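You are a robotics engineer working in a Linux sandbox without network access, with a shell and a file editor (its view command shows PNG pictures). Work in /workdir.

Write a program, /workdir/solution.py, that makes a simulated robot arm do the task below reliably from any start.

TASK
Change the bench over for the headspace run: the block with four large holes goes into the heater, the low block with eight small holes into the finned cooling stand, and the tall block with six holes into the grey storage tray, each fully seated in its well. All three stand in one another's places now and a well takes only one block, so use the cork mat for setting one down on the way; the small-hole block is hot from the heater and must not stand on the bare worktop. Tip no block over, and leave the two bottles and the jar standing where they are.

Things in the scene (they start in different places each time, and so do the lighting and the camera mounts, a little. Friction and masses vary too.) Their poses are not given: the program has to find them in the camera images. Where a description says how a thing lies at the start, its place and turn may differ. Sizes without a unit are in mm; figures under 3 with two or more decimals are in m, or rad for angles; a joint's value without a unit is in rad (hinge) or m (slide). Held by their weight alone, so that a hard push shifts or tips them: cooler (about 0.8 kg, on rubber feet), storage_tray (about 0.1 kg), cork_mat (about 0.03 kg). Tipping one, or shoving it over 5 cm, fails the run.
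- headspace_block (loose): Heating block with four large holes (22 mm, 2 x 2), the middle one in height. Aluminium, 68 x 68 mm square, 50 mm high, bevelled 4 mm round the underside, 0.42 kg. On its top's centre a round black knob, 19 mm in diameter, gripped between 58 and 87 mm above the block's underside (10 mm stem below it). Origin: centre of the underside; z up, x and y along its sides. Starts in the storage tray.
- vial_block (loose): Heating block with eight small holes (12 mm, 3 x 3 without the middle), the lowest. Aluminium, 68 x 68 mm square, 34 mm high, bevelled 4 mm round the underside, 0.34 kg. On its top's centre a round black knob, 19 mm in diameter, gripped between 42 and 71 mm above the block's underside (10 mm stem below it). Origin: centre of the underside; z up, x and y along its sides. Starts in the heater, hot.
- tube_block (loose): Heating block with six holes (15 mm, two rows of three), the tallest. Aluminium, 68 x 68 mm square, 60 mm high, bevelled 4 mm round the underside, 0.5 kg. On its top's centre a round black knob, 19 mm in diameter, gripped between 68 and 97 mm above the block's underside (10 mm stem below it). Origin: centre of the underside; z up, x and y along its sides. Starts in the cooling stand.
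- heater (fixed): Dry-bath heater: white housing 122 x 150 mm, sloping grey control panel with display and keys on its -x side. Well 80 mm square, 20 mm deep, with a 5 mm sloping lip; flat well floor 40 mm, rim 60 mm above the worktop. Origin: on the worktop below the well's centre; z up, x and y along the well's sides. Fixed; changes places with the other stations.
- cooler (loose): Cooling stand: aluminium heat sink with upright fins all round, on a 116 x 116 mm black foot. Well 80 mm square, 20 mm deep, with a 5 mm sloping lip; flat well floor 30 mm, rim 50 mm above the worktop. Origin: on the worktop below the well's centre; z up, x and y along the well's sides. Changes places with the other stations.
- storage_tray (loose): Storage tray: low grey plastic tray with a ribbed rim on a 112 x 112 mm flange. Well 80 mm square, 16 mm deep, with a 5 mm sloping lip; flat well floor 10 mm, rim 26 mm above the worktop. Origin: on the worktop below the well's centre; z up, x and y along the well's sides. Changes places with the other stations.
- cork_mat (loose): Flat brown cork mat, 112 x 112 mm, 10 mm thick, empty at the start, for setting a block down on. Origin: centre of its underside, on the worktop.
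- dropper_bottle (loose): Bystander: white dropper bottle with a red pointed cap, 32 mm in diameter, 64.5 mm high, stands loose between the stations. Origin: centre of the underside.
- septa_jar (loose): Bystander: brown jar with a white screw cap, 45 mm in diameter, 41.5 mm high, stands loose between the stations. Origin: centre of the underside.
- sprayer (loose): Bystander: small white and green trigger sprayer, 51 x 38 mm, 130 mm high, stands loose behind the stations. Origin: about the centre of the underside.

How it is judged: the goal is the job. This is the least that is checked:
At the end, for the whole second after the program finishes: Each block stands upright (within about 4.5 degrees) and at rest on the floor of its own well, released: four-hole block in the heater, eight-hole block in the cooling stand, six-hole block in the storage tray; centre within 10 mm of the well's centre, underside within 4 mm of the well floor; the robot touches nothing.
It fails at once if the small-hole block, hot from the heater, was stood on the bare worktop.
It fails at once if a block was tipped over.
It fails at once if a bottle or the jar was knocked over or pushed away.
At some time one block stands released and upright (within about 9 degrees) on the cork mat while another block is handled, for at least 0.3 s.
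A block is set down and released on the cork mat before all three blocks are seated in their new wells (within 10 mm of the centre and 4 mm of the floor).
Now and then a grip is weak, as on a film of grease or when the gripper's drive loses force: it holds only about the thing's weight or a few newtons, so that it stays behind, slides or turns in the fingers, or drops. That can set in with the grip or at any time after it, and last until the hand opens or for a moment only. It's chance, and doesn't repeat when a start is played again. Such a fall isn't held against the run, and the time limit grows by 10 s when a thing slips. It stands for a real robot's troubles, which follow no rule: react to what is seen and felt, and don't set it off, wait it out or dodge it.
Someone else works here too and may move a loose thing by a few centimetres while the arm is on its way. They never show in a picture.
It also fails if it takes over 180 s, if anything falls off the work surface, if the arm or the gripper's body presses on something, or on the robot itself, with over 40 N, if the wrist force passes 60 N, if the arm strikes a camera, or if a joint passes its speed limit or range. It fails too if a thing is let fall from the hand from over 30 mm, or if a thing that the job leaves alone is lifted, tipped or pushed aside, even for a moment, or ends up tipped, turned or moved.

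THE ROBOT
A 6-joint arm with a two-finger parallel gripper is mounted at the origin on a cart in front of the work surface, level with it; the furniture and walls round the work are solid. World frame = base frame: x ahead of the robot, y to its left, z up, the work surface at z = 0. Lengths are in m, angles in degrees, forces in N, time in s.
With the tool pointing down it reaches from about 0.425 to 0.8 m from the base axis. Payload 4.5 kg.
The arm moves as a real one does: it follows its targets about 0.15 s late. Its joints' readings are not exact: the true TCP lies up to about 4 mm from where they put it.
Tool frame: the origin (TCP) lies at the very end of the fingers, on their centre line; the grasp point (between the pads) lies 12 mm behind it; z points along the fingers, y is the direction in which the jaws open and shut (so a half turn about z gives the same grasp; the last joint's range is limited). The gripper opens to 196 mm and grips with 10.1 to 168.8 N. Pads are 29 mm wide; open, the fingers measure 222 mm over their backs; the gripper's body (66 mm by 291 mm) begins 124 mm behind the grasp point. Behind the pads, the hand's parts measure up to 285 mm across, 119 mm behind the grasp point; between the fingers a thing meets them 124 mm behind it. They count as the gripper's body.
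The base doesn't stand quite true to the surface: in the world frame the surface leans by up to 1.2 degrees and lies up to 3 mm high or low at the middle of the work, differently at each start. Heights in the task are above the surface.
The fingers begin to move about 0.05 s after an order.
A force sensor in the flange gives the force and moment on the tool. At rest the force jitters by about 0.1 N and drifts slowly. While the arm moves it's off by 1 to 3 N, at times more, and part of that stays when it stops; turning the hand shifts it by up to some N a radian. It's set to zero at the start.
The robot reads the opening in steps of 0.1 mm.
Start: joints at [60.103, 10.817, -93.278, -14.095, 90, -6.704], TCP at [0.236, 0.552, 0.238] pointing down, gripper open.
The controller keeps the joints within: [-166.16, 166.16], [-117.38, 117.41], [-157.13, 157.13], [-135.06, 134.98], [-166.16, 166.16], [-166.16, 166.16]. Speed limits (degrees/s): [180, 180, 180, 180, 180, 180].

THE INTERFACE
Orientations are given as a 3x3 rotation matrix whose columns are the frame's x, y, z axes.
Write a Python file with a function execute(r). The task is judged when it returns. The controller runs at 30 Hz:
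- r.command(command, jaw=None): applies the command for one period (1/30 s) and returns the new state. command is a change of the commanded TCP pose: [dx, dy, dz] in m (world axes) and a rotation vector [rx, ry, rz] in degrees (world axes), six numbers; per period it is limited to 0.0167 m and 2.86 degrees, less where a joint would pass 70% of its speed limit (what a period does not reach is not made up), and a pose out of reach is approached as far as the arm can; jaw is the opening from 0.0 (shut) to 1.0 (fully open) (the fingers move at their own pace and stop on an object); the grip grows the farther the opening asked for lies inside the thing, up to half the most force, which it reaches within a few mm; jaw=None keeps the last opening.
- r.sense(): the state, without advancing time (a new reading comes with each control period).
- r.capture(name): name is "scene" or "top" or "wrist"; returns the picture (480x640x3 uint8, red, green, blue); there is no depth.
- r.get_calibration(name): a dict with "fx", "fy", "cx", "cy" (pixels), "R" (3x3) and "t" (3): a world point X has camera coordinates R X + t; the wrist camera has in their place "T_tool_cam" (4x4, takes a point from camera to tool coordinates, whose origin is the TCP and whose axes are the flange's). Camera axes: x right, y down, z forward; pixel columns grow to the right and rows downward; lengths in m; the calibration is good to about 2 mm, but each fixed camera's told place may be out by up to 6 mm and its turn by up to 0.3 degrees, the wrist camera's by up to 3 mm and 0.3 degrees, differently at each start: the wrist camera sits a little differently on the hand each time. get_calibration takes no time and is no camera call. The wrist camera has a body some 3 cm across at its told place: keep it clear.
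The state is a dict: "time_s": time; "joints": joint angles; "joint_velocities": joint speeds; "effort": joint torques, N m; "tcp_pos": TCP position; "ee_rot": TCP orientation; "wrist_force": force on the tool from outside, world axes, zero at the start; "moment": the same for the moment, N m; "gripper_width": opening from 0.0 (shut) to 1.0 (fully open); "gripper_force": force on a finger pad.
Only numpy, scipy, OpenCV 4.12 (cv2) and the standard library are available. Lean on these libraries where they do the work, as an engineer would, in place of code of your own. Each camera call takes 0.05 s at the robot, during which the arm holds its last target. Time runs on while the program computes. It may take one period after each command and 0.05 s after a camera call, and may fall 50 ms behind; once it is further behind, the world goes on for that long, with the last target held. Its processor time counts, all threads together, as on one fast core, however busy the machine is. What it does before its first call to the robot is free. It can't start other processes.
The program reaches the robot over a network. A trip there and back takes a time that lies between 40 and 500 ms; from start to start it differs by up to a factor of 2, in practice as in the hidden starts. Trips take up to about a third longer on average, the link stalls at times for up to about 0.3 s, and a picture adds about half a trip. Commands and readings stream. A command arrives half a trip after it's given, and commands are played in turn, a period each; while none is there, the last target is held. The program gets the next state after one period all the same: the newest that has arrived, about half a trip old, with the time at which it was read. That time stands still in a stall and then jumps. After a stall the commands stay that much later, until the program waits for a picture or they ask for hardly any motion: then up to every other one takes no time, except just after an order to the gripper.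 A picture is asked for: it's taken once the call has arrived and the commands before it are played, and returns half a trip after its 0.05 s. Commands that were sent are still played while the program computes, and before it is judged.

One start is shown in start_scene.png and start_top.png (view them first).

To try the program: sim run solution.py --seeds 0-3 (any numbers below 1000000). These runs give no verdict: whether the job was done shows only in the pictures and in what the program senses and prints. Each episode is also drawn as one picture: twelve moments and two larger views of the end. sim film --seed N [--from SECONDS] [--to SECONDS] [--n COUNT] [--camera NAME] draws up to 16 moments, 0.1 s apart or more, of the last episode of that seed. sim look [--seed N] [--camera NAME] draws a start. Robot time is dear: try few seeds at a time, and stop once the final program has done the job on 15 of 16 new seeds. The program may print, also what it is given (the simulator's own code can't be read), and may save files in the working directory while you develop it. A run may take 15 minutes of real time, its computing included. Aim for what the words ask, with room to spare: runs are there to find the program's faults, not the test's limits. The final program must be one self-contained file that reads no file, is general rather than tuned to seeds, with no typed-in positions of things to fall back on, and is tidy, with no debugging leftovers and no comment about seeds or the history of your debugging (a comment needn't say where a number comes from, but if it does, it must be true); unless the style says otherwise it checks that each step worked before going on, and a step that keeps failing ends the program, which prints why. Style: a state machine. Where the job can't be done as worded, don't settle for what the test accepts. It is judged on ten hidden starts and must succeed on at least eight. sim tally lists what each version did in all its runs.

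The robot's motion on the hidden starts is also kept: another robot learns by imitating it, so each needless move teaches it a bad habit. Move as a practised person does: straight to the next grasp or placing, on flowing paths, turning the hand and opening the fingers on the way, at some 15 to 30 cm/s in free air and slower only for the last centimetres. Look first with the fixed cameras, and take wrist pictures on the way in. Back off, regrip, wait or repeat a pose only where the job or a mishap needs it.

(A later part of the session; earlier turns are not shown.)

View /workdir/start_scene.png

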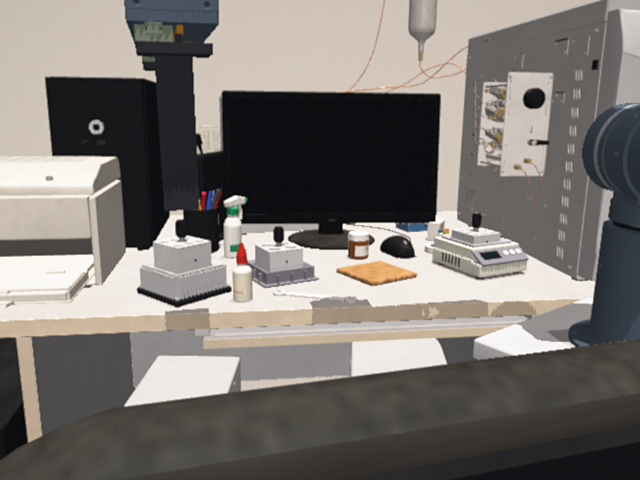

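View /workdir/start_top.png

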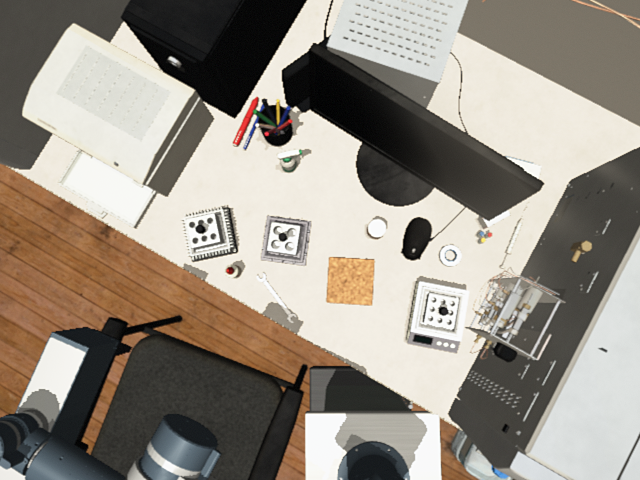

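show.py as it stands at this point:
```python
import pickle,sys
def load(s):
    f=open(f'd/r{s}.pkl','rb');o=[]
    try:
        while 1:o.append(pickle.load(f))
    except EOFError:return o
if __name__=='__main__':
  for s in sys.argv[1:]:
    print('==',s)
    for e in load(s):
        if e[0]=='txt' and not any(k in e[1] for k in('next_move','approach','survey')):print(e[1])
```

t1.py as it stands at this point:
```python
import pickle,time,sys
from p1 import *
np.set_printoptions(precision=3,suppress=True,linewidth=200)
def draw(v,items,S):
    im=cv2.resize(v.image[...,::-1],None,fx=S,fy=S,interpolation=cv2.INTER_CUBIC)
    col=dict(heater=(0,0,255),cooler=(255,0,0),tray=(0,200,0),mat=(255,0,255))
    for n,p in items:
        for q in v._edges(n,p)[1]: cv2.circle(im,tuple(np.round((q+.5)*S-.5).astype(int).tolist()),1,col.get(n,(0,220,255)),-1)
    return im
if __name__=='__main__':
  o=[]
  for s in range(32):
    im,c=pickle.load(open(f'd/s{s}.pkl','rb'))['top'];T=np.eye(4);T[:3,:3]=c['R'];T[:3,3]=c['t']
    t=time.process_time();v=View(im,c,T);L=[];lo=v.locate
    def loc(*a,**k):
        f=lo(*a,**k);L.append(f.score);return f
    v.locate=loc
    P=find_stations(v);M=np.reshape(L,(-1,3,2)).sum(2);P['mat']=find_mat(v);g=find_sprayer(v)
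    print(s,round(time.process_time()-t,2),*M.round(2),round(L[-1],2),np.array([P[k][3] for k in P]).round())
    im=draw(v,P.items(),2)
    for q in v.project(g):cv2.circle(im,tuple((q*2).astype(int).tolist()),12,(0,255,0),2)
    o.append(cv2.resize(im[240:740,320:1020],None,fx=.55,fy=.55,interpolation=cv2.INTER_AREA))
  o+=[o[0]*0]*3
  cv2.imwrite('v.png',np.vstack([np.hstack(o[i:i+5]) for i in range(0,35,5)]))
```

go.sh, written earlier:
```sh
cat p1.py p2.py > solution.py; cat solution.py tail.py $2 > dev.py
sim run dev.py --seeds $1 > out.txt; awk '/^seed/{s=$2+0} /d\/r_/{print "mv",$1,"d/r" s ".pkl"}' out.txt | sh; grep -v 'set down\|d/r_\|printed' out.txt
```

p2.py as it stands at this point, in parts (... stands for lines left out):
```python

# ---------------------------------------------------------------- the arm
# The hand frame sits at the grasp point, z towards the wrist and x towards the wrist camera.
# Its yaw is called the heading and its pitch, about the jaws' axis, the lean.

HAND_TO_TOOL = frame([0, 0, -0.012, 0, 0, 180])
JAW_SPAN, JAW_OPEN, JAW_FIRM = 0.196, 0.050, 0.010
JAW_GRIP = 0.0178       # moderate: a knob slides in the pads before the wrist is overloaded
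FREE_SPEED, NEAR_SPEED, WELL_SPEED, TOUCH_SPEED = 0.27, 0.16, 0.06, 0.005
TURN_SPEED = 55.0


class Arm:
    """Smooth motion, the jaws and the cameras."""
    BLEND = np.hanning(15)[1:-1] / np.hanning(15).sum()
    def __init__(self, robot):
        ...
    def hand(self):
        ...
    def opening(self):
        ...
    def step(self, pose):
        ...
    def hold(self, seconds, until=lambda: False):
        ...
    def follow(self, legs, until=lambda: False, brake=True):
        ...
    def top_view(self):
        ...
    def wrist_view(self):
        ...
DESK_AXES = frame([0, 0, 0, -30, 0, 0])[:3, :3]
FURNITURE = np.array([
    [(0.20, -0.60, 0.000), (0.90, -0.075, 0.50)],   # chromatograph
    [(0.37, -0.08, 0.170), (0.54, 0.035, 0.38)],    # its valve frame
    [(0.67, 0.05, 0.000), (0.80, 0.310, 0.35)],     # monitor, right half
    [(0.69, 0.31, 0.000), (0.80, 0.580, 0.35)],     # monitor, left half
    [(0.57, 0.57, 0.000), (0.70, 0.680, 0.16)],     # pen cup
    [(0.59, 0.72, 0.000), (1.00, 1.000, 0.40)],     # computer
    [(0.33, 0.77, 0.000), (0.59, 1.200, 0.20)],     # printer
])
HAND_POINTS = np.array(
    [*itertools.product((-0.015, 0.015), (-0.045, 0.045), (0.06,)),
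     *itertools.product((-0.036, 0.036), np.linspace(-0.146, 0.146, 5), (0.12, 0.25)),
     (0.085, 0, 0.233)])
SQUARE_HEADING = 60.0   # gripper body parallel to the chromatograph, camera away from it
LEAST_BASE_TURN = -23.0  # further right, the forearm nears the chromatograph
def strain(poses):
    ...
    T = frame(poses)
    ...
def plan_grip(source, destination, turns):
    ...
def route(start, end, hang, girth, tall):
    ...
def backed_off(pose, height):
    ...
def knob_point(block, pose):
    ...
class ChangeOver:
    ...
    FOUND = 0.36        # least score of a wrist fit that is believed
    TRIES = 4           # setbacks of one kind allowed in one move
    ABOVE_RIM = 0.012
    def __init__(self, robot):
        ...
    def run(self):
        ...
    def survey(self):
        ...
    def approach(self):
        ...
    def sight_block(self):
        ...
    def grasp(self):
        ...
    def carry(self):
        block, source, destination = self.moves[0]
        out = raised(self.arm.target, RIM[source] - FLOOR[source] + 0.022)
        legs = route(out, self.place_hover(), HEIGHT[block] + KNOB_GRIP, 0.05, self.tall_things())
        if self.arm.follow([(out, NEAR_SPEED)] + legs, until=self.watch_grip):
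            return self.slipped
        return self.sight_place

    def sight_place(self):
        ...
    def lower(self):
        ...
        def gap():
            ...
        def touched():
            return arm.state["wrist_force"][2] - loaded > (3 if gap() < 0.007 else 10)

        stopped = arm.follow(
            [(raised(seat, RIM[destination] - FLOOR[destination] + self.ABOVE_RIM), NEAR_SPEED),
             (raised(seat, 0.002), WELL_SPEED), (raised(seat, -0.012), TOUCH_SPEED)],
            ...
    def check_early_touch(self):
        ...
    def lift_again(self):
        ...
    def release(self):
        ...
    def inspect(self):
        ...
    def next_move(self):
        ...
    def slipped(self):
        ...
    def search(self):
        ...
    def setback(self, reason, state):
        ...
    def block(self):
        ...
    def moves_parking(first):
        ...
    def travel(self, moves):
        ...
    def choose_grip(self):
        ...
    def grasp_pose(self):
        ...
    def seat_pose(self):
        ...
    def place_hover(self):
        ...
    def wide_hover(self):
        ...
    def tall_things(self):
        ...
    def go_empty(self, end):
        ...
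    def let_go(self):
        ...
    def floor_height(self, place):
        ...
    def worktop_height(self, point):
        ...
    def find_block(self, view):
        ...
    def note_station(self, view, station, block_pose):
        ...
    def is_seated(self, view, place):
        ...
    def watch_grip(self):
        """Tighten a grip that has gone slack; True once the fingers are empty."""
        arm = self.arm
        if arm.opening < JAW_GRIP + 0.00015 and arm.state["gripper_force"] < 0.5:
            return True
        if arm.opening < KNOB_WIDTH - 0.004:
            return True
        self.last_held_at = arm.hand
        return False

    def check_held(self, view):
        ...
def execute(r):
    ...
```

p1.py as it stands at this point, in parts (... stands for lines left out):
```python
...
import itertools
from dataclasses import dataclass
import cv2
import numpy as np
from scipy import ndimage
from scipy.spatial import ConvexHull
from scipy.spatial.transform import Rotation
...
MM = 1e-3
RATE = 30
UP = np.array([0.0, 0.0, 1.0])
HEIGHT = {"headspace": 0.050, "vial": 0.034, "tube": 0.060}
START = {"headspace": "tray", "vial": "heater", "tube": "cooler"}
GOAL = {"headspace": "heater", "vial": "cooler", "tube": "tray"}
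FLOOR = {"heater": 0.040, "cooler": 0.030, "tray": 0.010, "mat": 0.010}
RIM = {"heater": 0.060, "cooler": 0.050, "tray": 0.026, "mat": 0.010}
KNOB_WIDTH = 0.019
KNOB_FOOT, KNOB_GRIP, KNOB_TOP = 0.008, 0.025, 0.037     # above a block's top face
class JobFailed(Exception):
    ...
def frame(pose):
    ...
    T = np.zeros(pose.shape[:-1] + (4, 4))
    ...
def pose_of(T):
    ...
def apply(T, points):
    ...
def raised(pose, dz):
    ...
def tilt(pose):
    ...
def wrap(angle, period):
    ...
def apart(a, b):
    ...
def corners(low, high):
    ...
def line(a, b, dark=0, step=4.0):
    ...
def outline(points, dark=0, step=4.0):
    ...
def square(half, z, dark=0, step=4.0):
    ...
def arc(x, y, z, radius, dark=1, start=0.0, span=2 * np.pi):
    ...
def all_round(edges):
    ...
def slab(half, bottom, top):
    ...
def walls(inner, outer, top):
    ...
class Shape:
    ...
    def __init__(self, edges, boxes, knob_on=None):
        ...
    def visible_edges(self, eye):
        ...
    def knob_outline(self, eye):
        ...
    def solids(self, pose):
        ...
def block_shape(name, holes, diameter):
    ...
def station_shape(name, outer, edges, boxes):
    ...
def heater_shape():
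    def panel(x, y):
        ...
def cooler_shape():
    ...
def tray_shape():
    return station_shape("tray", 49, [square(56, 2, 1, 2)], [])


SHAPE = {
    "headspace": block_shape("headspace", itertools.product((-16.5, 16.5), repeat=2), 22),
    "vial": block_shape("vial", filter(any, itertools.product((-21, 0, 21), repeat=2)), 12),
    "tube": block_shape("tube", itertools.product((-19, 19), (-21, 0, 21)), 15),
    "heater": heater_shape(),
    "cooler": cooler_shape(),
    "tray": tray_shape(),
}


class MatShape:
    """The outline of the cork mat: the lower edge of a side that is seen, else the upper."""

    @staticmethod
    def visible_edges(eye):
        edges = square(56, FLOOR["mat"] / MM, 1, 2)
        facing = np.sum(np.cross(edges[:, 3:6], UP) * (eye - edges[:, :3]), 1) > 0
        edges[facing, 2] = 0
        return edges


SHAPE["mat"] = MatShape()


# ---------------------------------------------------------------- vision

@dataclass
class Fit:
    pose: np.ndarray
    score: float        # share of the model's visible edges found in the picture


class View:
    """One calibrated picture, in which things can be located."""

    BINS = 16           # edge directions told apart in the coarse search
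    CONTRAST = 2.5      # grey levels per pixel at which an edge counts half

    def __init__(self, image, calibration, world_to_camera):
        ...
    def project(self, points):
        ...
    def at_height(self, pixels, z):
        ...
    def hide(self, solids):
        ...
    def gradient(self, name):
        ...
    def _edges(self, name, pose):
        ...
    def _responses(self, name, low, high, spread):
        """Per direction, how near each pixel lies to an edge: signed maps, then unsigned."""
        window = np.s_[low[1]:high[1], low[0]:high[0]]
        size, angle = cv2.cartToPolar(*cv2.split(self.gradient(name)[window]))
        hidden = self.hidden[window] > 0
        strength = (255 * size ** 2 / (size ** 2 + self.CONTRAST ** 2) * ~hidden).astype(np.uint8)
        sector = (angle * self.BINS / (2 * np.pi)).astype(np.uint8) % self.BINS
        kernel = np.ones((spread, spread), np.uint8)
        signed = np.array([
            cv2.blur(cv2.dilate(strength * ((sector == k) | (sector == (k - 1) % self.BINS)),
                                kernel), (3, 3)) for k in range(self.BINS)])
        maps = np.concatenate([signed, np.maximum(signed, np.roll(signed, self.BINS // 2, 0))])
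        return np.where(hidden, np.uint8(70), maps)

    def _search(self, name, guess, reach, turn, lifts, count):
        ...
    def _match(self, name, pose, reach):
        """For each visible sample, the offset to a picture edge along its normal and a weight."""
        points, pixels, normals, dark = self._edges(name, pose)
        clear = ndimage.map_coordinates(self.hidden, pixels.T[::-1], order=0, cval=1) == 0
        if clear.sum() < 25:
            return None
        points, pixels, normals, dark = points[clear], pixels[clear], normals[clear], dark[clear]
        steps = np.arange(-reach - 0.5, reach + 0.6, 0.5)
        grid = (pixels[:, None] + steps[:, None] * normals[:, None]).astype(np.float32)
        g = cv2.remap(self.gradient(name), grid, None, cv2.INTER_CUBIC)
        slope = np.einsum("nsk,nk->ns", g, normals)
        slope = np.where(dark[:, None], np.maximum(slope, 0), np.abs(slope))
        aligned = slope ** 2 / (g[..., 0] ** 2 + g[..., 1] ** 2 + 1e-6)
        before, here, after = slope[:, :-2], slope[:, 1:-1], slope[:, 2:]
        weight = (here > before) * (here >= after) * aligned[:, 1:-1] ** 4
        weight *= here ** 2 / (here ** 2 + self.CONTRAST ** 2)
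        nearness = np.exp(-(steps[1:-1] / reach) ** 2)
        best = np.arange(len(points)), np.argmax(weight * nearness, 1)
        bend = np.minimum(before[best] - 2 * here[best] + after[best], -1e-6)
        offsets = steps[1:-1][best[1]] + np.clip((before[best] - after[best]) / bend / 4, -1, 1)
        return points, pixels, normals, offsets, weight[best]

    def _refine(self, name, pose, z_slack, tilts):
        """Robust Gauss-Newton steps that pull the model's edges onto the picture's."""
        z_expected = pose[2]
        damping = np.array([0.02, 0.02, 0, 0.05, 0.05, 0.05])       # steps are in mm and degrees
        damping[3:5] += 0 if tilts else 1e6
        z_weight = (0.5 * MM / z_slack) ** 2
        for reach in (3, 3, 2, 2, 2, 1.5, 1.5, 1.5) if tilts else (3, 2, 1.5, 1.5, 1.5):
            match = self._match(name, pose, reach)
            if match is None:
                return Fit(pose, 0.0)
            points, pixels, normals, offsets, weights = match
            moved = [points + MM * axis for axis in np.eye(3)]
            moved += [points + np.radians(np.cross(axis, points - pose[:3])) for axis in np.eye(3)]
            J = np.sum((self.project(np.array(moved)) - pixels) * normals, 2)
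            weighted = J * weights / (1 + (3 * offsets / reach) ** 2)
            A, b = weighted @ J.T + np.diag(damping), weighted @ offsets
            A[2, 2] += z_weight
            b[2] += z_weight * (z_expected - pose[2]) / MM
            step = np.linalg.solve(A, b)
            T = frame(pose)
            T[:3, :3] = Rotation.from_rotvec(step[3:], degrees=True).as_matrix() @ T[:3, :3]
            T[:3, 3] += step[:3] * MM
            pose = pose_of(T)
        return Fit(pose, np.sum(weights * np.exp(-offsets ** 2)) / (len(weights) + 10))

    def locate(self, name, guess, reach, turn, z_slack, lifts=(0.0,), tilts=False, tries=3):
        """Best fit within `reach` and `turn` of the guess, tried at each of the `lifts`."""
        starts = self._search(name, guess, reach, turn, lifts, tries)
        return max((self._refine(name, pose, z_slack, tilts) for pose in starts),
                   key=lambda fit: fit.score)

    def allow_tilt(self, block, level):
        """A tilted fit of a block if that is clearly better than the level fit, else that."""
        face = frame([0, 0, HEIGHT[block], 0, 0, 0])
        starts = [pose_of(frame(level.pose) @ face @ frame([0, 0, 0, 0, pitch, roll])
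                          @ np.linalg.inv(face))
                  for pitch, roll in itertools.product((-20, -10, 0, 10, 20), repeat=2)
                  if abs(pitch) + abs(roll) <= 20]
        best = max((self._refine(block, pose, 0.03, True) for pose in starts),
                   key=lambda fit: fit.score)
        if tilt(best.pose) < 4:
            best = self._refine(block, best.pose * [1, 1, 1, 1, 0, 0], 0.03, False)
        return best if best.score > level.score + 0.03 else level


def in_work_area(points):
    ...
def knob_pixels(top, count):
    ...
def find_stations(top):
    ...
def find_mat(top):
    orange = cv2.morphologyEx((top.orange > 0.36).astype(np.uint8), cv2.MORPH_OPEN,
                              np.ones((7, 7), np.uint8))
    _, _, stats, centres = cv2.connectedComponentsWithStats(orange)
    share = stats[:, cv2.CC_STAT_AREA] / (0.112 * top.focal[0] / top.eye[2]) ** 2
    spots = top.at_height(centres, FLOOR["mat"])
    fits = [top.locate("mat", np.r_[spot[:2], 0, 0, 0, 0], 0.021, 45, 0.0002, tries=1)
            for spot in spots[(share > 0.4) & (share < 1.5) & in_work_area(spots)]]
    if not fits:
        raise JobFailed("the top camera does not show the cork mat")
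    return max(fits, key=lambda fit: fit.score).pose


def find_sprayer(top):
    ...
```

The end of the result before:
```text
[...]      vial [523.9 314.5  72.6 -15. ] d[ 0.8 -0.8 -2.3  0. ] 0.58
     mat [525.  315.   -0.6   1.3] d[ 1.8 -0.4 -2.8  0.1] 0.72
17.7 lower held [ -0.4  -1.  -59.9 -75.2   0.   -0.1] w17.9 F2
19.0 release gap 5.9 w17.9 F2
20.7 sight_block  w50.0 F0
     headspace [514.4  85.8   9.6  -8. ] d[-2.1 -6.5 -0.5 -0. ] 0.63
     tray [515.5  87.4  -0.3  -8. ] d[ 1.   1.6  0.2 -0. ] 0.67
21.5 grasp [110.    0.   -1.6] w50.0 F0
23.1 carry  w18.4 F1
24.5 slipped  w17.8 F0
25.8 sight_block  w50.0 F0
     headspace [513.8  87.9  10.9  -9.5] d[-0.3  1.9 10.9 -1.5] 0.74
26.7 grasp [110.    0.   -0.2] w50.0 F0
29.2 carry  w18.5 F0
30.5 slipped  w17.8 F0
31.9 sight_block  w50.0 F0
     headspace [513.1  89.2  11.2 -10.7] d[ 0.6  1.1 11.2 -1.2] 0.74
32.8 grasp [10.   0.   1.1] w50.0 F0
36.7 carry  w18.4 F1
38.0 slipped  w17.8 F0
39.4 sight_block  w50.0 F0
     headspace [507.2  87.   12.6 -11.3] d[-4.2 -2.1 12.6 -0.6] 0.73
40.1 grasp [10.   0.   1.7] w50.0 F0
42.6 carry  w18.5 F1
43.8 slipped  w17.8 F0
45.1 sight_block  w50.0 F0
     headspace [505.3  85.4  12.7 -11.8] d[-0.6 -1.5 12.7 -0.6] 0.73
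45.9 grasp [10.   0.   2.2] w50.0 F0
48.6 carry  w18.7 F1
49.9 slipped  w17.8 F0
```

```bash
cd /workdir; python3 - <<'E'
s=open('p2.py').read()
s=s.replace("JAW_GRIP = 0.0178 ","JAW_GRIP = 0.0161 ").replace("JAW_SPAN, JAW_OPEN, JAW_FIRM = 0.196, 0.050, 0.010","JAW_SPAN, JAW_OPEN = 0.196, 0.050")
s=s.replace('''"""Tighten a grip that has gone slack; True once the fingers are empty."""''','''"""True once the fingers are empty; until then, note where the block is."""''').replace('''        if arm.opening < KNOB_WIDTH - 0.004:
            return True
''','').replace("JAW_GRIP + 0.00015 and arm.state[\"gripper_force\"] < 0.5","JAW_GRIP + 0.0004 and arm.state[\"gripper_force\"] < 3").replace("watch_grip","grip_lost")
open('p2.py','w').write(s)
E
sh go.sh 1-3; python3 show.py 1 2 3
```

```text
seed 1: ran (38.74 s, 1.43 s of it while the program computed)
  peaks (forces smoothed over 0.04 s; joint_speed as a share of its limit): {'wrist_N': 29.1, 'joint_speed': 0.33}
    All three blocks are seated in their new wells.
seed 2: ran (42.93 s, 1.62 s of it while the program computed)
  peaks (forces smoothed over 0.04 s; joint_speed as a share of its limit): {'wrist_N': 36.12, 'joint_speed': 0.38}
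    All three blocks are seated in their new wells.
seed 3: ran (25.07 s, 2.02 s of it while the program computed)
  peaks (forces smoothed over 0.04 s; joint_speed as a share of its limit): {'wrist_N': 40.77, 'joint_speed': 0.15}
    vial block: it stopped short of the floor
    vial block: it stopped short of the floor
    vial block: it stopped short of the floor
    vial block: it stopped short of the floor
    Stopped: vial block: it stopped short of the floor, again and again
seed 1 drawn, picture: /workdir/pics/film_39_1.png
seed 2 drawn, picture: /workdir/pics/film_39_2.png
seed 3 drawn, picture: /workdir/pics/film_39_3.png
3 run
== 1
2.7 sight_block  w50.0 F0
     vial [578.3 341.9  42.5  10.3] d[ 3.1 -8.6  2.6  0.1] 0.50
     heater [576.8 340.5   2.6  10.1] d[-1.6 -1.3  0.  -0.2] 0.64
3.4 grasp [60.  0.  0.] w50.0 F0
5.0 carry  w18.1 F0
6.8 sight_place  w17.1 F43
     vial [409.3  80.   75.9  10. ] d[-1.9  2.   0.  -0.2] 0.42
     vial [409.5  79.   75.6  10.3] d[-1.7  1.  -0.3 -0. ] 0.52
     mat [412.9  67.    0.4  -8.5] d[  2.  -10.6  -0.3  -0.2] 0.60
7.5 lower held [ -0.7   2.  -60.4 -49.7   0.1  -0.1] w17.1 F43
8.9 release gap 4.0 w17.1 F44
10.5 sight_block  w50.0 F0
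     headspace [615.5 140.7  13.   -0.1] d[ 3.5 -8.7  2.9 -0.2] 0.52
     tray [615.7 141.4   3.    0.7] d[0.2 0.7 0.  0.8] 0.68
11.2 grasp [60.   0.   9.9] w50.0 F0
12.8 carry  w18.1 F1
14.3 sight_place  w17.1 F43
     headspace [574.8 340.5 113.2  10.3] d[-2.2  0.  -0.   0.3] 0.51
     headspace [574.8 340.5 112.7  10.3] d[-2.2 -0.  -0.6  0.3] 0.52
     heater [576.5 340.3   2.5  10.1] d[-0.2 -0.2 -0.   0. ] 0.65
14.9 lower held [ -1.3   2.  -76.1 -59.8   0.1  -0.1] w17.1 F43
17.0 release gap 1.1 w17.1 F44
19.8 sight_block  w50.0 F0
     tube [ 449.  -217.6   36.2   -3.6] d[  1.7 -10.1   6.2  -0.4] 0.59
     cooler [ 449.1 -220.     5.8   -2.4] d[ 0.1 -2.4 -0.4  1.2] 0.63
20.4 grasp [60. 25.  4.] w50.0 F0
22.1 carry  w18.1 F0
24.4 sight_place  w17.1 F44
     tube [622.4 158.7  79.8   0.6] d[-1.4  1.5 -0.4 -0.1] 0.53
     tube [622.  157.9  78.6   0.8] d[-1.8  0.7 -1.6  0.1] 0.55
     tray [616.4 142.    3.    0.7] d[0.6 0.6 0.1 0. ] 0.73
25.0 lower held [ 36.7   1.9 -78.3 -65.9 -10.7  22.6] w17.1 F44
27.3 release gap -0.2 w17.1 F45
28.9 sight_block  w50.0 F0
     vial [415.9  68.1  16.9  10.6] d[2.6 0.6 2.5 0.4] 0.58
29.6 grasp [ 70.   25.  -12.6] w50.0 F0
31.2 carry  w17.9 F4
32.9 sight_place  w17.1 F44
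     vial [ 457.7 -202.2  106.2   -2.6] d[-1.1  2.  -0.2 -0.2] 0.42
     vial [ 456.7 -203.8  103.5   -2.5] d[-2.1  0.4 -3.  -0.1] 0.46
     cooler [ 449.7 -220.     5.6   -2.2] d[ 0.6 -0.  -0.3  0.2] 0.65
33.6 lower held [ 26.    2.  -54.5 -62.  -12.2  21.9] w17.1 F44
35.5 release gap 1.7 w17.1 F44
35.6 inspect  w17.1 F44
     vial [ 451.4 -220.5   39.3   -2.1] d[ 1.2 -0.7  2.1  0.1] 0.59
     cooler [ 449.2 -218.6    5.3   -2.5] d[-0.5  1.4 -0.2 -0.2] 0.57
== 2
3.7 sight_block  w50.0 F0
     vial [700.5 135.3  43.7  -9.9] d[-5.5 -4.6  3.7 -0.2] 0.64
     heater [699.4 136.2   3.5  -9.6] d[-1.1  0.9 -0.2  0.3] 0.61
4.4 grasp [10.  0.  0.] w50.0 F0
6.2 carry  w17.6 F14
7.8 sight_place  w17.1 F43
     vial [529.6 320.9  75.7  -9.9] d[-0.8 -1.  -0.1  0. ] 0.56
     vial [529.5 320.8  74.5 -10. ] d[-1.  -1.  -1.3 -0. ] 0.56
     mat [522.6 317.6  -1.2   1.2] d[-7.4 -4.4 -3.4 -0.5] 0.72
8.5 lower held [ -1.3  -0.8 -59.8 -19.9   0.1  -0. ] w17.1 F43
9.9 release gap 6.4 w17.1 F44
12.5 sight_block  w50.0 F0
     headspace [514.5  86.9   9.6  -8.2] d[-2.1 -5.5 -0.4 -0.2] 0.61
     tray [515.5  88.5  -0.2  -8.2] d[1.  1.7 0.2 0. ] 0.65
13.2 grasp [110.    0.   -1.6] w50.0 F0
14.9 carry  w18.6 F0
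16.4 sight_place  w17.1 F43
     headspace [700.3 136.8 113.8  -9.9] d[ 1.2  0.7 -0.  -0.2] 0.56
     headspace [700.2 136.9 114.3  -9.8] d[ 1.   0.8  0.5 -0.2] 0.54
     heater [704.4 135.8   3.4 -10. ] d[ 5.  -0.4 -0.2 -0.3] 0.62
17.1 lower held [   0.2   -1.3  -75.6 -118.5    0.    -0.1] w17.1 F43
19.8 release gap -1.7 w17.1 F43
22.1 sight_block  w50.0 F0
     tube [ 426.5 -222.4   25.7   -9.9] d[-5.9 -8.6 -4.3 -0.7] 0.55
     cooler [ 429.3 -220.8   -4.   -10.6] d[ 2.8  1.6  0.2 -0.7] 0.64
22.9 grasp [60. 25.  1.] w50.0 F0
24.7 carry  w18.1 F0
26.7 sight_place  w17.1 F44
     tube [525.8 104.6  76.6  -7.5] d[1.8 0.8 0.1 0.7] 0.57
     tube [526.  105.2  77.5  -7.5] d[2.  1.4 1.1 0.7] 0.58
     tray [514.7  89.    0.1  -8.4] d[-0.8  0.5  0.3 -0.2] 0.71
27.5 lower held [ 37.4  -1.2 -76.9 -71.   -8.6  23.5] w17.1 F44
29.6 release gap 0.0 w17.1 F44
31.3 sight_block  w50.0 F0
     vial [529.3 320.6  15.  -10. ] d[ 5.8  2.6 -0.1 -0.1] 0.58
32.1 grasp [60.  25.  -0.7] w50.0 F0
33.9 carry  w17.6 F14
36.6 sight_place  w17.1 F44
     vial [ 438.2 -207.9   96.4  -10.7] d[-0.4 -2.7 -0.2 -0.1] 0.50
     vial [ 437.9 -208.7   95.1  -10.6] d[-0.7 -3.5 -1.5 -0. ] 0.51
     cooler [ 430.6 -219.6   -3.7  -10.3] d[1.3 1.2 0.4 0.2] 0.67
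37.4 lower held [ 22.6  -1.1 -55.3 -71.8  -8.2  23.6] w17.1 F44
39.6 release gap 0.6 w17.1 F44
39.7 inspect  w17.1 F44
     vial [ 432.5 -220.8   27.   -10.4] d[ 1.3 -0.7  0.  -0. ] 0.53
     cooler [ 430.6 -218.7   -3.3  -10.5] d[-0.   0.9  0.4 -0.2] 0.65
== 3
3.2 sight_block  w50.0 F0
     vial [661.  234.4  47.7   2.1] d[1.7 3.7 7.7 0.2] 0.35
     vial [661.6 233.4  47.    1. ] d[ 2.3  2.7 47.  -0.8] 0.39
     heater [661.9 232.1   6.9   1.5] d[ 0.3 -1.3 -0.1  0.5] 0.53
3.7 grasp [60.  0.  0.] w50.0 F0
5.7 carry  w17.8 F4
7.0 sight_place  w17.1 F41
     vial [601.5 375.6  75.5   1.6] d[ 0.7 -0.6  0.   0.6] 0.44
     vial [601.4 374.7  65.3   1.6] d[  0.6  -1.5 -10.1   0.6] 0.42
     mat [602.3 379.8  -1.2   5.4] d[ 1.8  3.5 -7.4 -0.5] 0.66
7.5 lower held [ -0.6  -0.9 -59.4 -58.4   0.   -0. ] w17.1 F42
8.7 check_early_touch gap 7.8 w17.1 F42
     vial [602.5 380.1  16.6   1.6] d[ 0.2 -0.1 -0.1  0. ] 0.49
     vial [602.5 379.9  15.1   1.7] d[ 0.1 -0.2 -1.5  0.1] 0.50
9.7 lift_again  w17.1 F42
10.4 sight_place  w17.1 F42
     vial [601.7 379.8  73.3   1.6] d[-0.2  0.1  0.  -0. ] 0.45
     vial [601.7 379.7  71.8   1.6] d[-0.2 -0.1 -1.5 -0. ] 0.45
     mat [601.9 379.4  -0.9   5.4] d[-0.4 -0.4 -7.2  0. ] 0.67
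10.9 lower held [ -0.6  -0.9 -59.5 -58.4   0.   -0. ] w17.1 F41
12.1 check_early_touch gap 7.5 w17.1 F42
     vial [603.1 380.1  16.6   1.6] d[ 0.1 -0.1 -0.1  0. ] 0.49
     vial [603.  379.9  14.9   1.7] d[ 0.  -0.3 -1.8  0.1] 0.50
13.0 lift_again  w17.1 F42
13.9 sight_place  w17.1 F41
     vial [601.5 379.5  73.7   1.7] d[-0.1  0.1  0.   0. ] 0.45
     vial [601.4 379.3  71.6   1.6] d[-0.1 -0.1 -2.  -0.1] 0.47
     mat [601.8 379.3  -1.1   5.4] d[-0.  -0.1 -7.3 -0. ] 0.67
14.4 lower held [ -0.6  -0.9 -59.5 -58.3   0.   -0. ] w17.1 F41
15.7 check_early_touch gap 7.6 w17.1 F42
     vial [603.3 380.2  16.6   1.7] d[ 0.  -0.1 -0.   0.1] 0.47
     vial [603.3 380.   14.5   1.7] d[-0.  -0.3 -2.1  0. ] 0.50
16.7 lift_again  w17.1 F42
17.5 sight_place  w17.1 F42
     vial [601.5 379.4  73.5   1.7] d[-0.   0.1  0.  -0.1] 0.45
     vial [601.5 379.2  71.6   1.6] d[-0.  -0.1 -1.9 -0.2] 0.46
     mat [601.8 379.4  -1.    5.4] d[ 0.   0.1 -7.3  0. ] 0.67
18.1 lower held [ -0.6  -0.9 -59.5 -58.3   0.   -0. ] w17.1 F41
19.2 check_early_touch gap 7.6 w17.1 F42
     vial [603.  380.2  16.5   1.6] d[ 0.1 -0.1 -0.1 -0.1] 0.49
     vial [602.9 380.   14.9   1.6] d[ 0.  -0.2 -1.7 -0. ] 0.50
20.2 lift_again  w17.1 F42
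21.0 sight_place  w17.1 F42
     vial [601.4 379.5  73.5   1.7] d[-0.1  0.1  0.   0.1] 0.45
     vial [601.3 379.3  71.5   1.6] d[-0.2 -0.1 -2.1  0. ] 0.46
     mat [601.6 379.3  -1.    5.4] d[-0.2 -0.1 -7.3 -0. ] 0.67
21.5 lower held [ -0.6  -0.9 -59.6 -58.3   0.   -0. ] w17.1 F42
22.6 check_early_touch gap 7.5 w17.1 F42
     vial [602.7 380.   16.4   1.6] d[ 0.1 -0.1 -0.1 -0.1] 0.49
     vial [602.7 379.9  14.8   1.7] d[ 0.  -0.2 -1.7 -0. ] 0.50
```

```bash
cd /workdir; cat > t3.py <<'E'
from t1 import *
from show import load
def views(s):
    for e in load(s):
        if e[0]=='loc':
            v=View(e[2],e[3],e[4]);v.hidden=e[5];yield v,e[1],e[6],e[7],e[8],e[9]
if __name__=='__main__':
  o=[]
  for s in sys.argv[1:]:
    G=[]
    for v,st,a,k,p,sc in views(s):
        if not G or not np.array_equal(G[-1][0].T,v.T):G.append((v,{}))
        if sc>G[-1][1].get(a[0],(0,0))[1]:G[-1][1][a[0]]=(p,sc)
    for v,d in G[:(2 if s=='3' else 12)]:
        im=cv2.resize(draw(v,[(n,p[0]) for n,p in d.items()],3)[330:900,630:1260],(399,361),interpolation=cv2.INTER_AREA)
        cv2.putText(im,s+' '+' '.join('%s %.2f'%(n[:4],p[1]) for n,p in d.items()),(3,18),0,.6,(0,0,255),2);o.append(im)
  o+=[o[0]*0]*(-len(o)%5)
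  cv2.imwrite('v.png',np.vstack([np.hstack(o[i:i+5]) for i in range(0,len(o),5)]))
E
python3 t3.py 1 2 3
```

View /workdir/v.png

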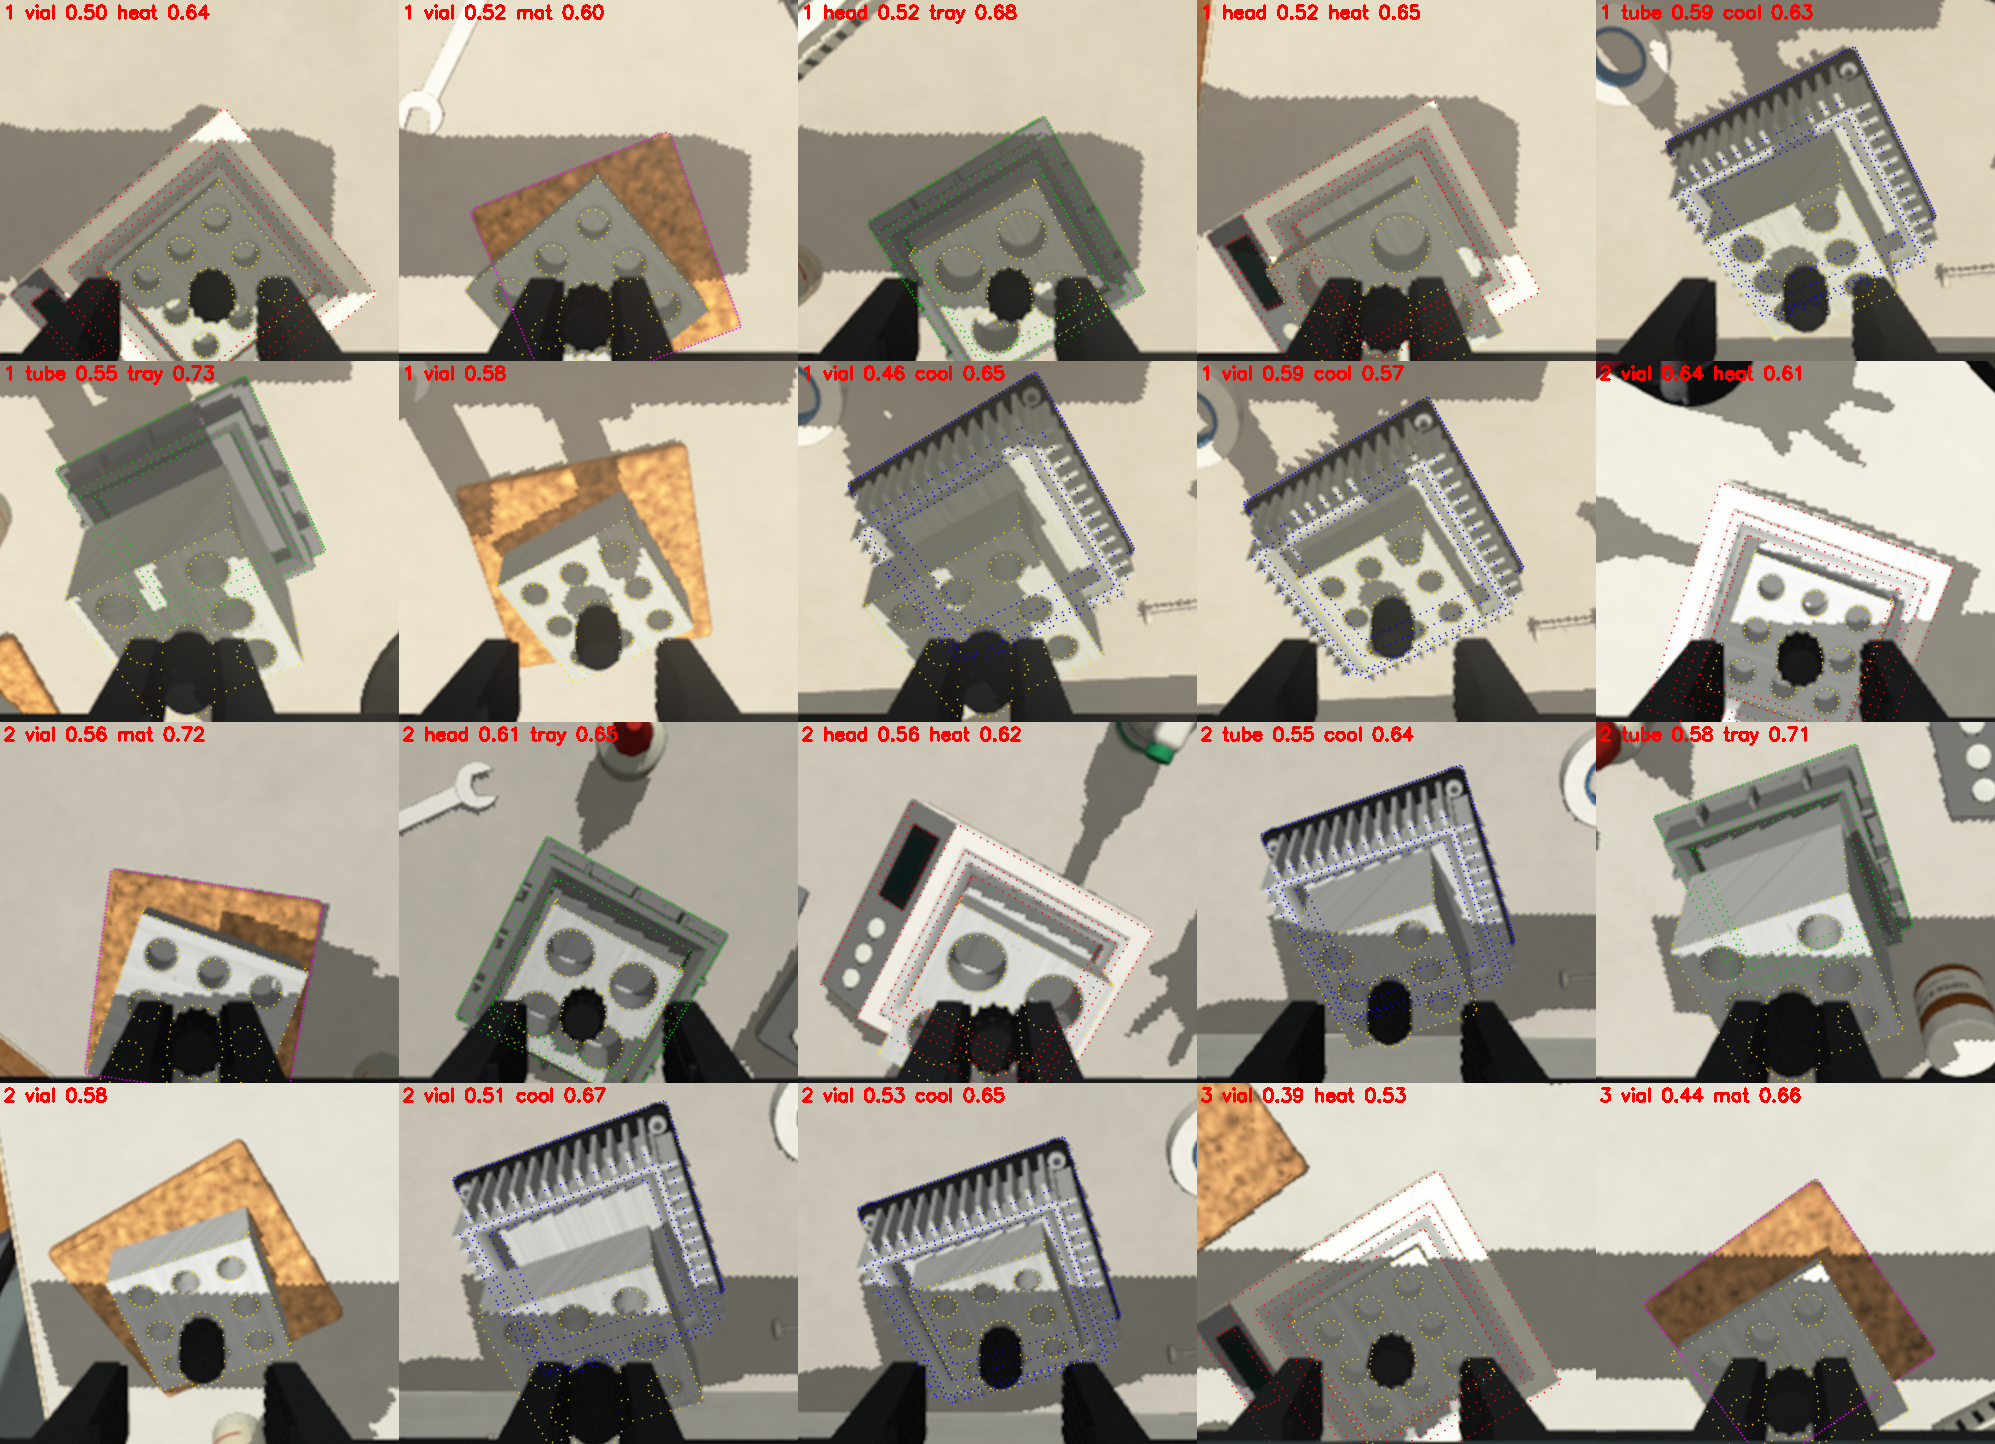

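```bash
cd /workdir; cat > t4.py <<'E'
from t3 import *
import p1
V=[(s,)+x for s in sys.argv[1:] for x in list(views(s))[:(6 if s=='3' else 99)]]
for C in (2.5,1.5,1.0):
    View.CONTRAST=C;rng=np.random.default_rng(0);R={}
    for s,v,st,a,k,p,sc in V:
        if a[2]!=.054:continue
        for i in range(8):
            an=rng.uniform(0,7);g=p+np.r_[.045*rng.uniform(.3,1)*np.array([np.cos(an),np.sin(an)]),rng.uniform(-.009,.009)*(a[4]>.005),rng.uniform(-8,8),0,0]
            f=v.locate(a[0],g,*a[2:],**k);e=apart(f.pose,p)*1e3
            if e>2.5:print(C,s,st,a[0],(f.pose-p)[:3]*1e3,round(f.score,2))
        ff=v.locate(a[0],p+[.05,.09,0,0,0,0],*a[2:],**k)
        R.setdefault(a[0],[]).append((f.score,ff.score))
    for n in R:print(C,n,*np.array(R[n]).T.round(2))
for s,v,st,a,k,p,sc in V:
    if a[0]!='mat':continue
    r,g,b=cv2.split(v.image.astype('f4'));o=[]
    for ch in ((r-b)/(r+10),(r-b)/150,np.log((r+5)/(b+5))*.7,(np.sqrt(r)-np.sqrt(b))/8,-b/100):
        v.orange=ch;v._gradients={};f=v.locate('mat',p,.003,5,.05);o+=[(f.pose[2]*1e3,f.score)]
    print(s,*np.round(o,2))
E
OPENBLAS_NUM_THREADS=1 python3 t4.py 1 2 3
cat > f.py <<'E'
from show import *
import numpy as np
np.set_printoptions(precision=1,suppress=True)
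t0,t1=map(float,sys.argv[2:4])
for e in [e for e in load(sys.argv[1]) if e[0]=='step'][::2]:
    if t0<e[4]['time_s']<t1: s=e[4];print(e[1][:8],'%.2f'%s['time_s'],round(e[2][2]*1e3-12,1),s['tcp_pos']*1e3,s['wrist_force'],round(s['gripper_width']*196,1),round(s['gripper_force']))
E
python3 f.py 3 8.4 9.8; python3 f.py 2 9.6 11
```

```text
2.5 1 sight_block vial [1.514 2.769 8.957] 0.47
2.5 1 sight_block vial [1.527 2.745 9.093] 0.47
2.5 1 sight_block vial [1.404 2.749 9.275] 0.47
2.5 vial [0.47 0.59 0.59 0.64 0.58 0.53 0.41] [0.16 0.14 0.23 0.25 0.16 0.24 0.12]
2.5 mat [0.6  0.72 0.66] [0.2  0.24 0.23]
2.5 headspace [0.52 0.55] [0.13 0.16]
2.5 heater [0.65 0.6 ] [0.14 0.16]
2.5 tube [0.59 0.55] [0.16 0.2 ]
2.5 tray [0.73 0.71] [0.16 0.22]
2.5 cooler [0.65 0.62] [0.19 0.25]
1.5 1 sight_block vial [1.502 2.8   8.733] 0.49
1.5 1 sight_block vial [1.317 2.821 7.712] 0.48
1.5 1 sight_block vial [1.516 2.755 8.788] 0.5
1.5 1 sight_block vial [1.361 2.814 8.485] 0.49
1.5 1 sight_block tube [ -0.981 -20.331   0.674] 0.45
1.5 1 sight_block vial [1.034 2.283 3.207] 0.52
1.5 2 sight_place cooler [ -5.514 -31.956  -0.036] 0.52
1.5 vial [0.49 0.59 0.6  0.64 0.59 0.55 0.44] [0.17 0.16 0.23 0.26 0.17 0.25 0.17]
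1.5 mat [0.76 0.82 0.77] [0.25 0.27 0.26]
1.5 headspace [0.53 0.55] [0.17 0.17]
1.5 heater [0.67 0.61] [0.16 0.17]
1.5 tube [0.61 0.57] [0.16 0.19]
1.5 tray [0.77 0.72] [0.16 0.22]
1.5 cooler [0.67 0.63] [0.2  0.26]
1.0 1 sight_block vial [1.531 2.822 8.477] 0.5
1.0 1 sight_block vial [1.498 2.806 8.602] 0.5
1.0 1 sight_block vial [1.314 2.82  7.621] 0.49
1.0 1 sight_block vial [1.519 2.763 8.721] 0.51
1.0 1 sight_block vial [1.344 2.815 8.173] 0.5
1.0 1 sight_block tube [ -0.986 -20.36    0.618] 0.46
1.0 1 sight_block vial [1.331 2.856 4.039] 0.52
1.0 2 sight_place tray [ -2.884 -20.127   0.018] 0.59
1.0 2 sight_place cooler [ -5.498 -31.961  -0.045] 0.53
1.0 vial [0.5  0.6  0.6  0.64 0.59 0.56 0.46] [0.18 0.17 0.24 0.26 0.18 0.25 0.18]
1.0 mat [0.82 0.86 0.81] [0.28 0.28 0.27]
1.0 headspace [0.54 0.54] [0.17 0.18]
1.0 heater [0.67 0.62] [0.17 0.19]
1.0 tube [0.62 0.58] [0.17 0.2 ]
1.0 tray [0.78 0.72] [0.17 0.24]
1.0 cooler [0.68 0.63] [0.2  0.27]
1 [0.39 0.82] [-0.18  0.8 ] [-0.24  0.83] [-0.19  0.81] [1.31 0.83]
2 [-1.46  0.86] [-2.19  0.86] [-2.13  0.86] [-2.13  0.86] [-0.29  0.84]
3 [-1.72  0.81] [-1.98  0.77] [-2.39  0.81] [-2.19  0.8 ] [-0.71  0.81]
lower 8.41 59.3 [601.5 378.6  99. ] [ 0.2 -1.6 -2.3] 17.1 42
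lower 8.48 58.0 [601.4 379.3  88.1] [ 0.6 -0.4 -3.6] 17.1 42
lower 8.55 57.4 [601.3 379.7  78.8] [ 0.9 -0.5 -4.9] 17.1 42
lower 8.62 57.0 [601.2 380.1  70.9] [-0.3 -0.1 -4.9] 17.1 42
lower 8.68 56.7 [601.3 380.3  65.8] [ 0.2 -0.1 -4.4] 17.1 42
check_ea 8.74 56.5 [602.7 381.4  64. ] [-8.6 -3.7 18.3] 17.1 42
check_ea 8.81 57.1 [604.3 382.2  64. ] [-9.6 -5.7 25.1] 17.1 42
check_ea 8.90 58.4 [605.4 382.8  64. ] [-11.6  -6.5  30.6] 17.1 41
check_ea 8.96 60.5 [605.7 383.   64. ] [-11.9  -6.6  32.6] 17.1 41
check_ea 9.01 62.4 [605.9 383.1  64. ] [-12.4  -6.9  33.7] 17.1 41
check_ea 9.07 63.6 [606.  383.2  64. ] [-12.3  -6.3  33.4] 17.1 41
check_ea 9.14 63.9 [606.  383.2  64. ] [-12.5  -6.9  33.2] 17.1 41
check_ea 9.22 64.0 [605.8 383.   64.1] [ 2.7  1.2 17.2] 17.1 42
check_ea 9.28 64.0 [605.2 382.7  64.1] [ 4.5  1.9 11.3] 17.1 42
lift_aga 9.72 64.0 [601.8 381.   64.1] [2.2 0.8 3.4] 17.1 42
lower 9.61 57.6 [526.  320.1  88. ] [-1.5 -2.3 -4. ] 17.1 43
lower 9.62 57.3 [525.8 320.   86.8] [-2.  -1.8 -4.3] 17.1 43
lower 9.74 56.9 [524.  319.2  71.9] [-0.7 -1.7 -4.9] 17.1 43
lower 9.79 56.6 [523.6 319.   67.4] [-2.  -2.  -4.4] 17.1 43
lower 9.86 56.3 [523.3 318.9  63.1] [-1.6 -0.9 -4.5] 17.1 43
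release 9.95 57.6 [525.7 319.7  62.9] [-7.4 -4.3 17.2] 17.1 44
release 10.02 60.6 [526.4 320.   62.9] [-9.1 -5.1 22.5] 17.1 44
approach 10.07 62.1 [526.8 320.2  62.9] [-9.8 -5.8 25.2] 17.1 44
approach 10.15 62.8 [527.3 320.4  62.8] [-10.6  -6.1  27.8] 17.1 44
approach 10.22 65.3 [527.6 320.5  62.8] [-11.2  -6.4  30.2] 17.1 43
approach 10.28 70.6 [527.8 320.7  62.8] [-11.6  -6.7  31.5] 17.1 43
approach 10.34 78.7 [528.  320.8  62.8] [-12.4  -7.   34.2] 17.1 43
approach 10.41 87.9 [527.9 320.7  62.3] [ 0.1 -1.6  2.1] 18.7 0
approach 10.48 96.0 [525.  319.3  59.6] [-1.5 -1.2 -1.5] 30.7 0
approach 10.55 101.8 [523.6 318.7  59.6] [-1.7 -1.1 -0.8] 43.7 0
approach 10.61 105.5 [523.3 318.6  60.5] [-1.3 -1.7 -0.5] 48.2 0
approach 10.68 108.0 [523.4 318.6  61.9] [-0.6 -0.6 -1. ] 49.6 0
approach 10.70 110.0 [523.3 318.6  62.7] [-0.5 -0.1 -1.2] 49.8 0
approach 10.76 111.9 [523.2 318.5  65.3] [-1.2 -0.9 -2.2] 49.9 0
approach 10.88 113.7 [523.3 318.5  76.1] [-2.5 -1.  -0.8] 50.0 0
approach 10.93 115.4 [523.5 318.1  82.4] [-1.3 -1.2  0.3] 50.0 0
approach 10.97 117.0 [523.7 317.1  88.8] [-1.2  0.3  0.9] 50.0 0
```

```bash
cd /workdir; python3 - <<'E'
s=open('p1.py').read()
s=s.replace('''    CONTRAST = 2.5      # grey levels per pixel at which an edge counts half
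''','''    CLEAR_EDGE = 2.5    # grey levels per pixel at which an edge counts half: in that search,
    FAINT_EDGE = 1.2    # and in the fine fit
''').replace("size ** 2 + self.CONTRAST ** 2) * ~hidden).astype(np.uint8)","size ** 2 + self.CLEAR_EDGE ** 2)).astype(np.uint8) * ~hidden").replace("self.CONTRAST","self.FAINT_EDGE")
s=s.replace('square(56, FLOOR["mat"]','square(55.2, FLOOR["mat"]')
a=s.index("        starts = self._search(name");b=s.index("    def allow_tilt")
s=s[:a]+'''        def best_round(pose):
            return best_of(self._refine(name, start, z_slack)
                           for start in self._search(name, pose, reach, turn, lifts, tries))

        best = best_round(guess)
        if tries > 1 and len(lifts) == 1 and apart(best.pose, guess) > 0.015:
            best = best_of([best, best_round(best.pose)])   # it looks different from over there
        if z_slack > 0.003:
            ray = self.eye - best.pose[:3] - HEIGHT.get(name, 0.04) * UP
            best = best_of([best] + [self._refine(name, best.pose + np.r_[ray * dz / ray[2], 0, 0, 0],
                                                  z_slack) for dz in (-0.008, 0.008)])
        return best

'''+s[b:]
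s=s.replace("lifts=(0.0,), tilts=False, tries=3","lifts=(0.0,), tries=3").replace("z_slack, tilts):","z_slack, tilts=False):")
s=s.replace('''max((self._refine(block, pose, 0.03, True) for pose in starts),
                   key=lambda fit: fit.score)''','best_of(self._refine(block, pose, 0.03, tilts=True) for pose in starts)').replace(", 0.03, False)",", 0.03)").replace("max(fits, key=lambda fit: fit.score).pose","best_of(fits).pose")
s=s.replace('''class View:''','''def best_of(fits):
    return max(fits, key=lambda fit: fit.score, default=Fit(np.zeros(6), 0.0))


class View:''')
open('p1.py','w').write(s)
E
cat > t4.py <<'E'
from t3 import *
V=[(s,)+x for s in sys.argv[1:] for x in list(views(s))[:(6 if s=='3' else 99)]]
rng=np.random.default_rng(0);R={};N=0
for s,v,st,a,k,p,sc in V:
    if a[2]==.003:
        f=v.locate(a[0],p,.003,0,.01,tries=1);print(s,a[0],'station z - block z %.1f'%((f.pose[2]-p[2])*1e3),round(f.score,2))
    if a[2]!=.054:continue
    k=dict(k,tries=6)
    for i in range(12):
        an=rng.uniform(0,7);g=p+np.r_[.045*rng.uniform(.1,1)*np.array([np.cos(an),np.sin(an)]),rng.uniform(-.009,.009)*(a[4]>.005),rng.uniform(-8,8),0,0]
        t=time.process_time();f=v.locate(a[0],g,*a[2:],**k);e=apart(f.pose,p)*1e3;N+=1;t=time.process_time()-t
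        if e>2.5:print('BAD',s,st,a[0],(f.pose-p)[:3]*1e3,round(f.score,2),(g-p)[:3]*1e3)
    R.setdefault(a[0],[]).append((f.score,(f.pose-p)[2]*1e3,t))
for n in R:print(N,n,*np.array(R[n]).T.round(2))
E
OPENBLAS_NUM_THREADS=1 python3 -m cProfile -s tottime t4.py 1 2 3 | head -50
```

```text
BAD 1 sight_block vial [1.446 2.765 8.392] 0.51 [  2.662 -30.729   3.392]
1 heater station z - block z 0.1 0.67
1 tray station z - block z -0.0 0.74
1 cooler station z - block z -3.4 0.7
2 heater station z - block z -1.9 0.71
2 tray station z - block z 2.2 0.7
2 cooler station z - block z 2.2 0.73
3 heater station z - block z -5.2 0.65
240 vial [0.52 0.6  0.61 0.64 0.6  0.55 0.47] [ 7.02 -0.15  0.06  0.1   0.25 -0.35  6.7 ] [0.2  0.09 0.17 0.16 0.17 0.18 0.21]
240 mat [0.79 0.84 0.8 ] [5.04 4.92 4.42] [0.21 0.16 0.12]
240 headspace [0.54 0.62] [ 0.14 -0.02] [0.2  0.17]
240 heater [0.67 0.55] [-0.05  0.28] [0.28 0.3 ]
240 tube [0.61 0.58] [-0.01 -0.15] [0.16 0.19]
240 tray [0.77 0.73] [0.09 0.58] [0.29 0.22]
240 cooler [0.68 0.65] [-0.28  0.26] [0.21 0.16]
         13129672 function calls (13091830 primitive calls) in 47.383 seconds

   Ordered by: internal time

   ncalls  tottime  percall  cumtime  percall filename:lineno(function)
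      426    8.253    0.019   18.903    0.044 p1.py:292(_search)
   179617    8.095    0.000    8.095    0.000 {method 'reduce' of 'numpy.ufunc' objects}
      426    3.230    0.008    5.002    0.012 p1.py:278(_responses)
    13973    2.392    0.000   18.620    0.001 p1.py:325(_match)
    14066    1.829    0.000   12.637    0.001 p1.py:129(visible_edges)
   100209    1.826    0.000    2.537    0.000 _index_tricks_impl.py:344(__getitem__)
     2799    1.405    0.001   27.025    0.010 p1.py:347(_refine)
     2476    1.202    0.000    1.202    0.000 {method 'take' of 'numpy.ndarray' objects}
    30432    0.975    0.000    1.214    0.000 p1.py:38(frame)
    99146    0.897    0.000    0.897    0.000 p1.py:51(apply)
    44284    0.754    0.000    2.505    0.000 numeric.py:1556(cross)
    13967    0.750    0.000    0.750    0.000 {remap}
    47291    0.711    0.000    1.210    0.000 p1.py:242(project)
   732676    0.624    0.000    0.624    0.000 {built-in method numpy.array}
    13967    0.620    0.000    2.220    0.000 p1.py:47(pose_of)
   268532    0.608    0.000    0.957    0.000 numeric.py:1420(normalize_axis_tuple)
      496    0.579    0.001    0.579    0.001 {split}
    16449    0.504    0.000   16.897    0.001 p1.py:267(_edges)
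   164044    0.498    0.000    0.498    0.000 {method 'astype' of 'numpy.ndarray' objects}
    19771    0.469    0.000    0.474    0.000 _methods.py:98(_clip)
    28516    0.454    0.000    2.097    0.000 p1.py:80(line)
     6816    0.449    0.000    0.449    0.000 {blur}
   132852    0.424    0.000    1.557    0.000 numeric.py:1482(moveaxis)
    13967    0.394    0.000    0.394    0.000 {built-in method numpy._core._multiarray_umath.c_einsum}
    13967    0.384    0.000    0.758    0.000 numeric.py:2373(isclose)
     2828    0.364    0.000    0.397    0.000 numeric.py:1219(roll)
    18898    0.357    0.000    1.672    0.000 p1.py:97(arc)
     6816    0.280    0.000    0.280    0.000 {dilate}
  1335191    0.275    0.000    0.275    0.000 {built-in method builtins.isinstance}
    16519    0.266    0.000    0.476    0.000 _linalg.py:557(inv)
```

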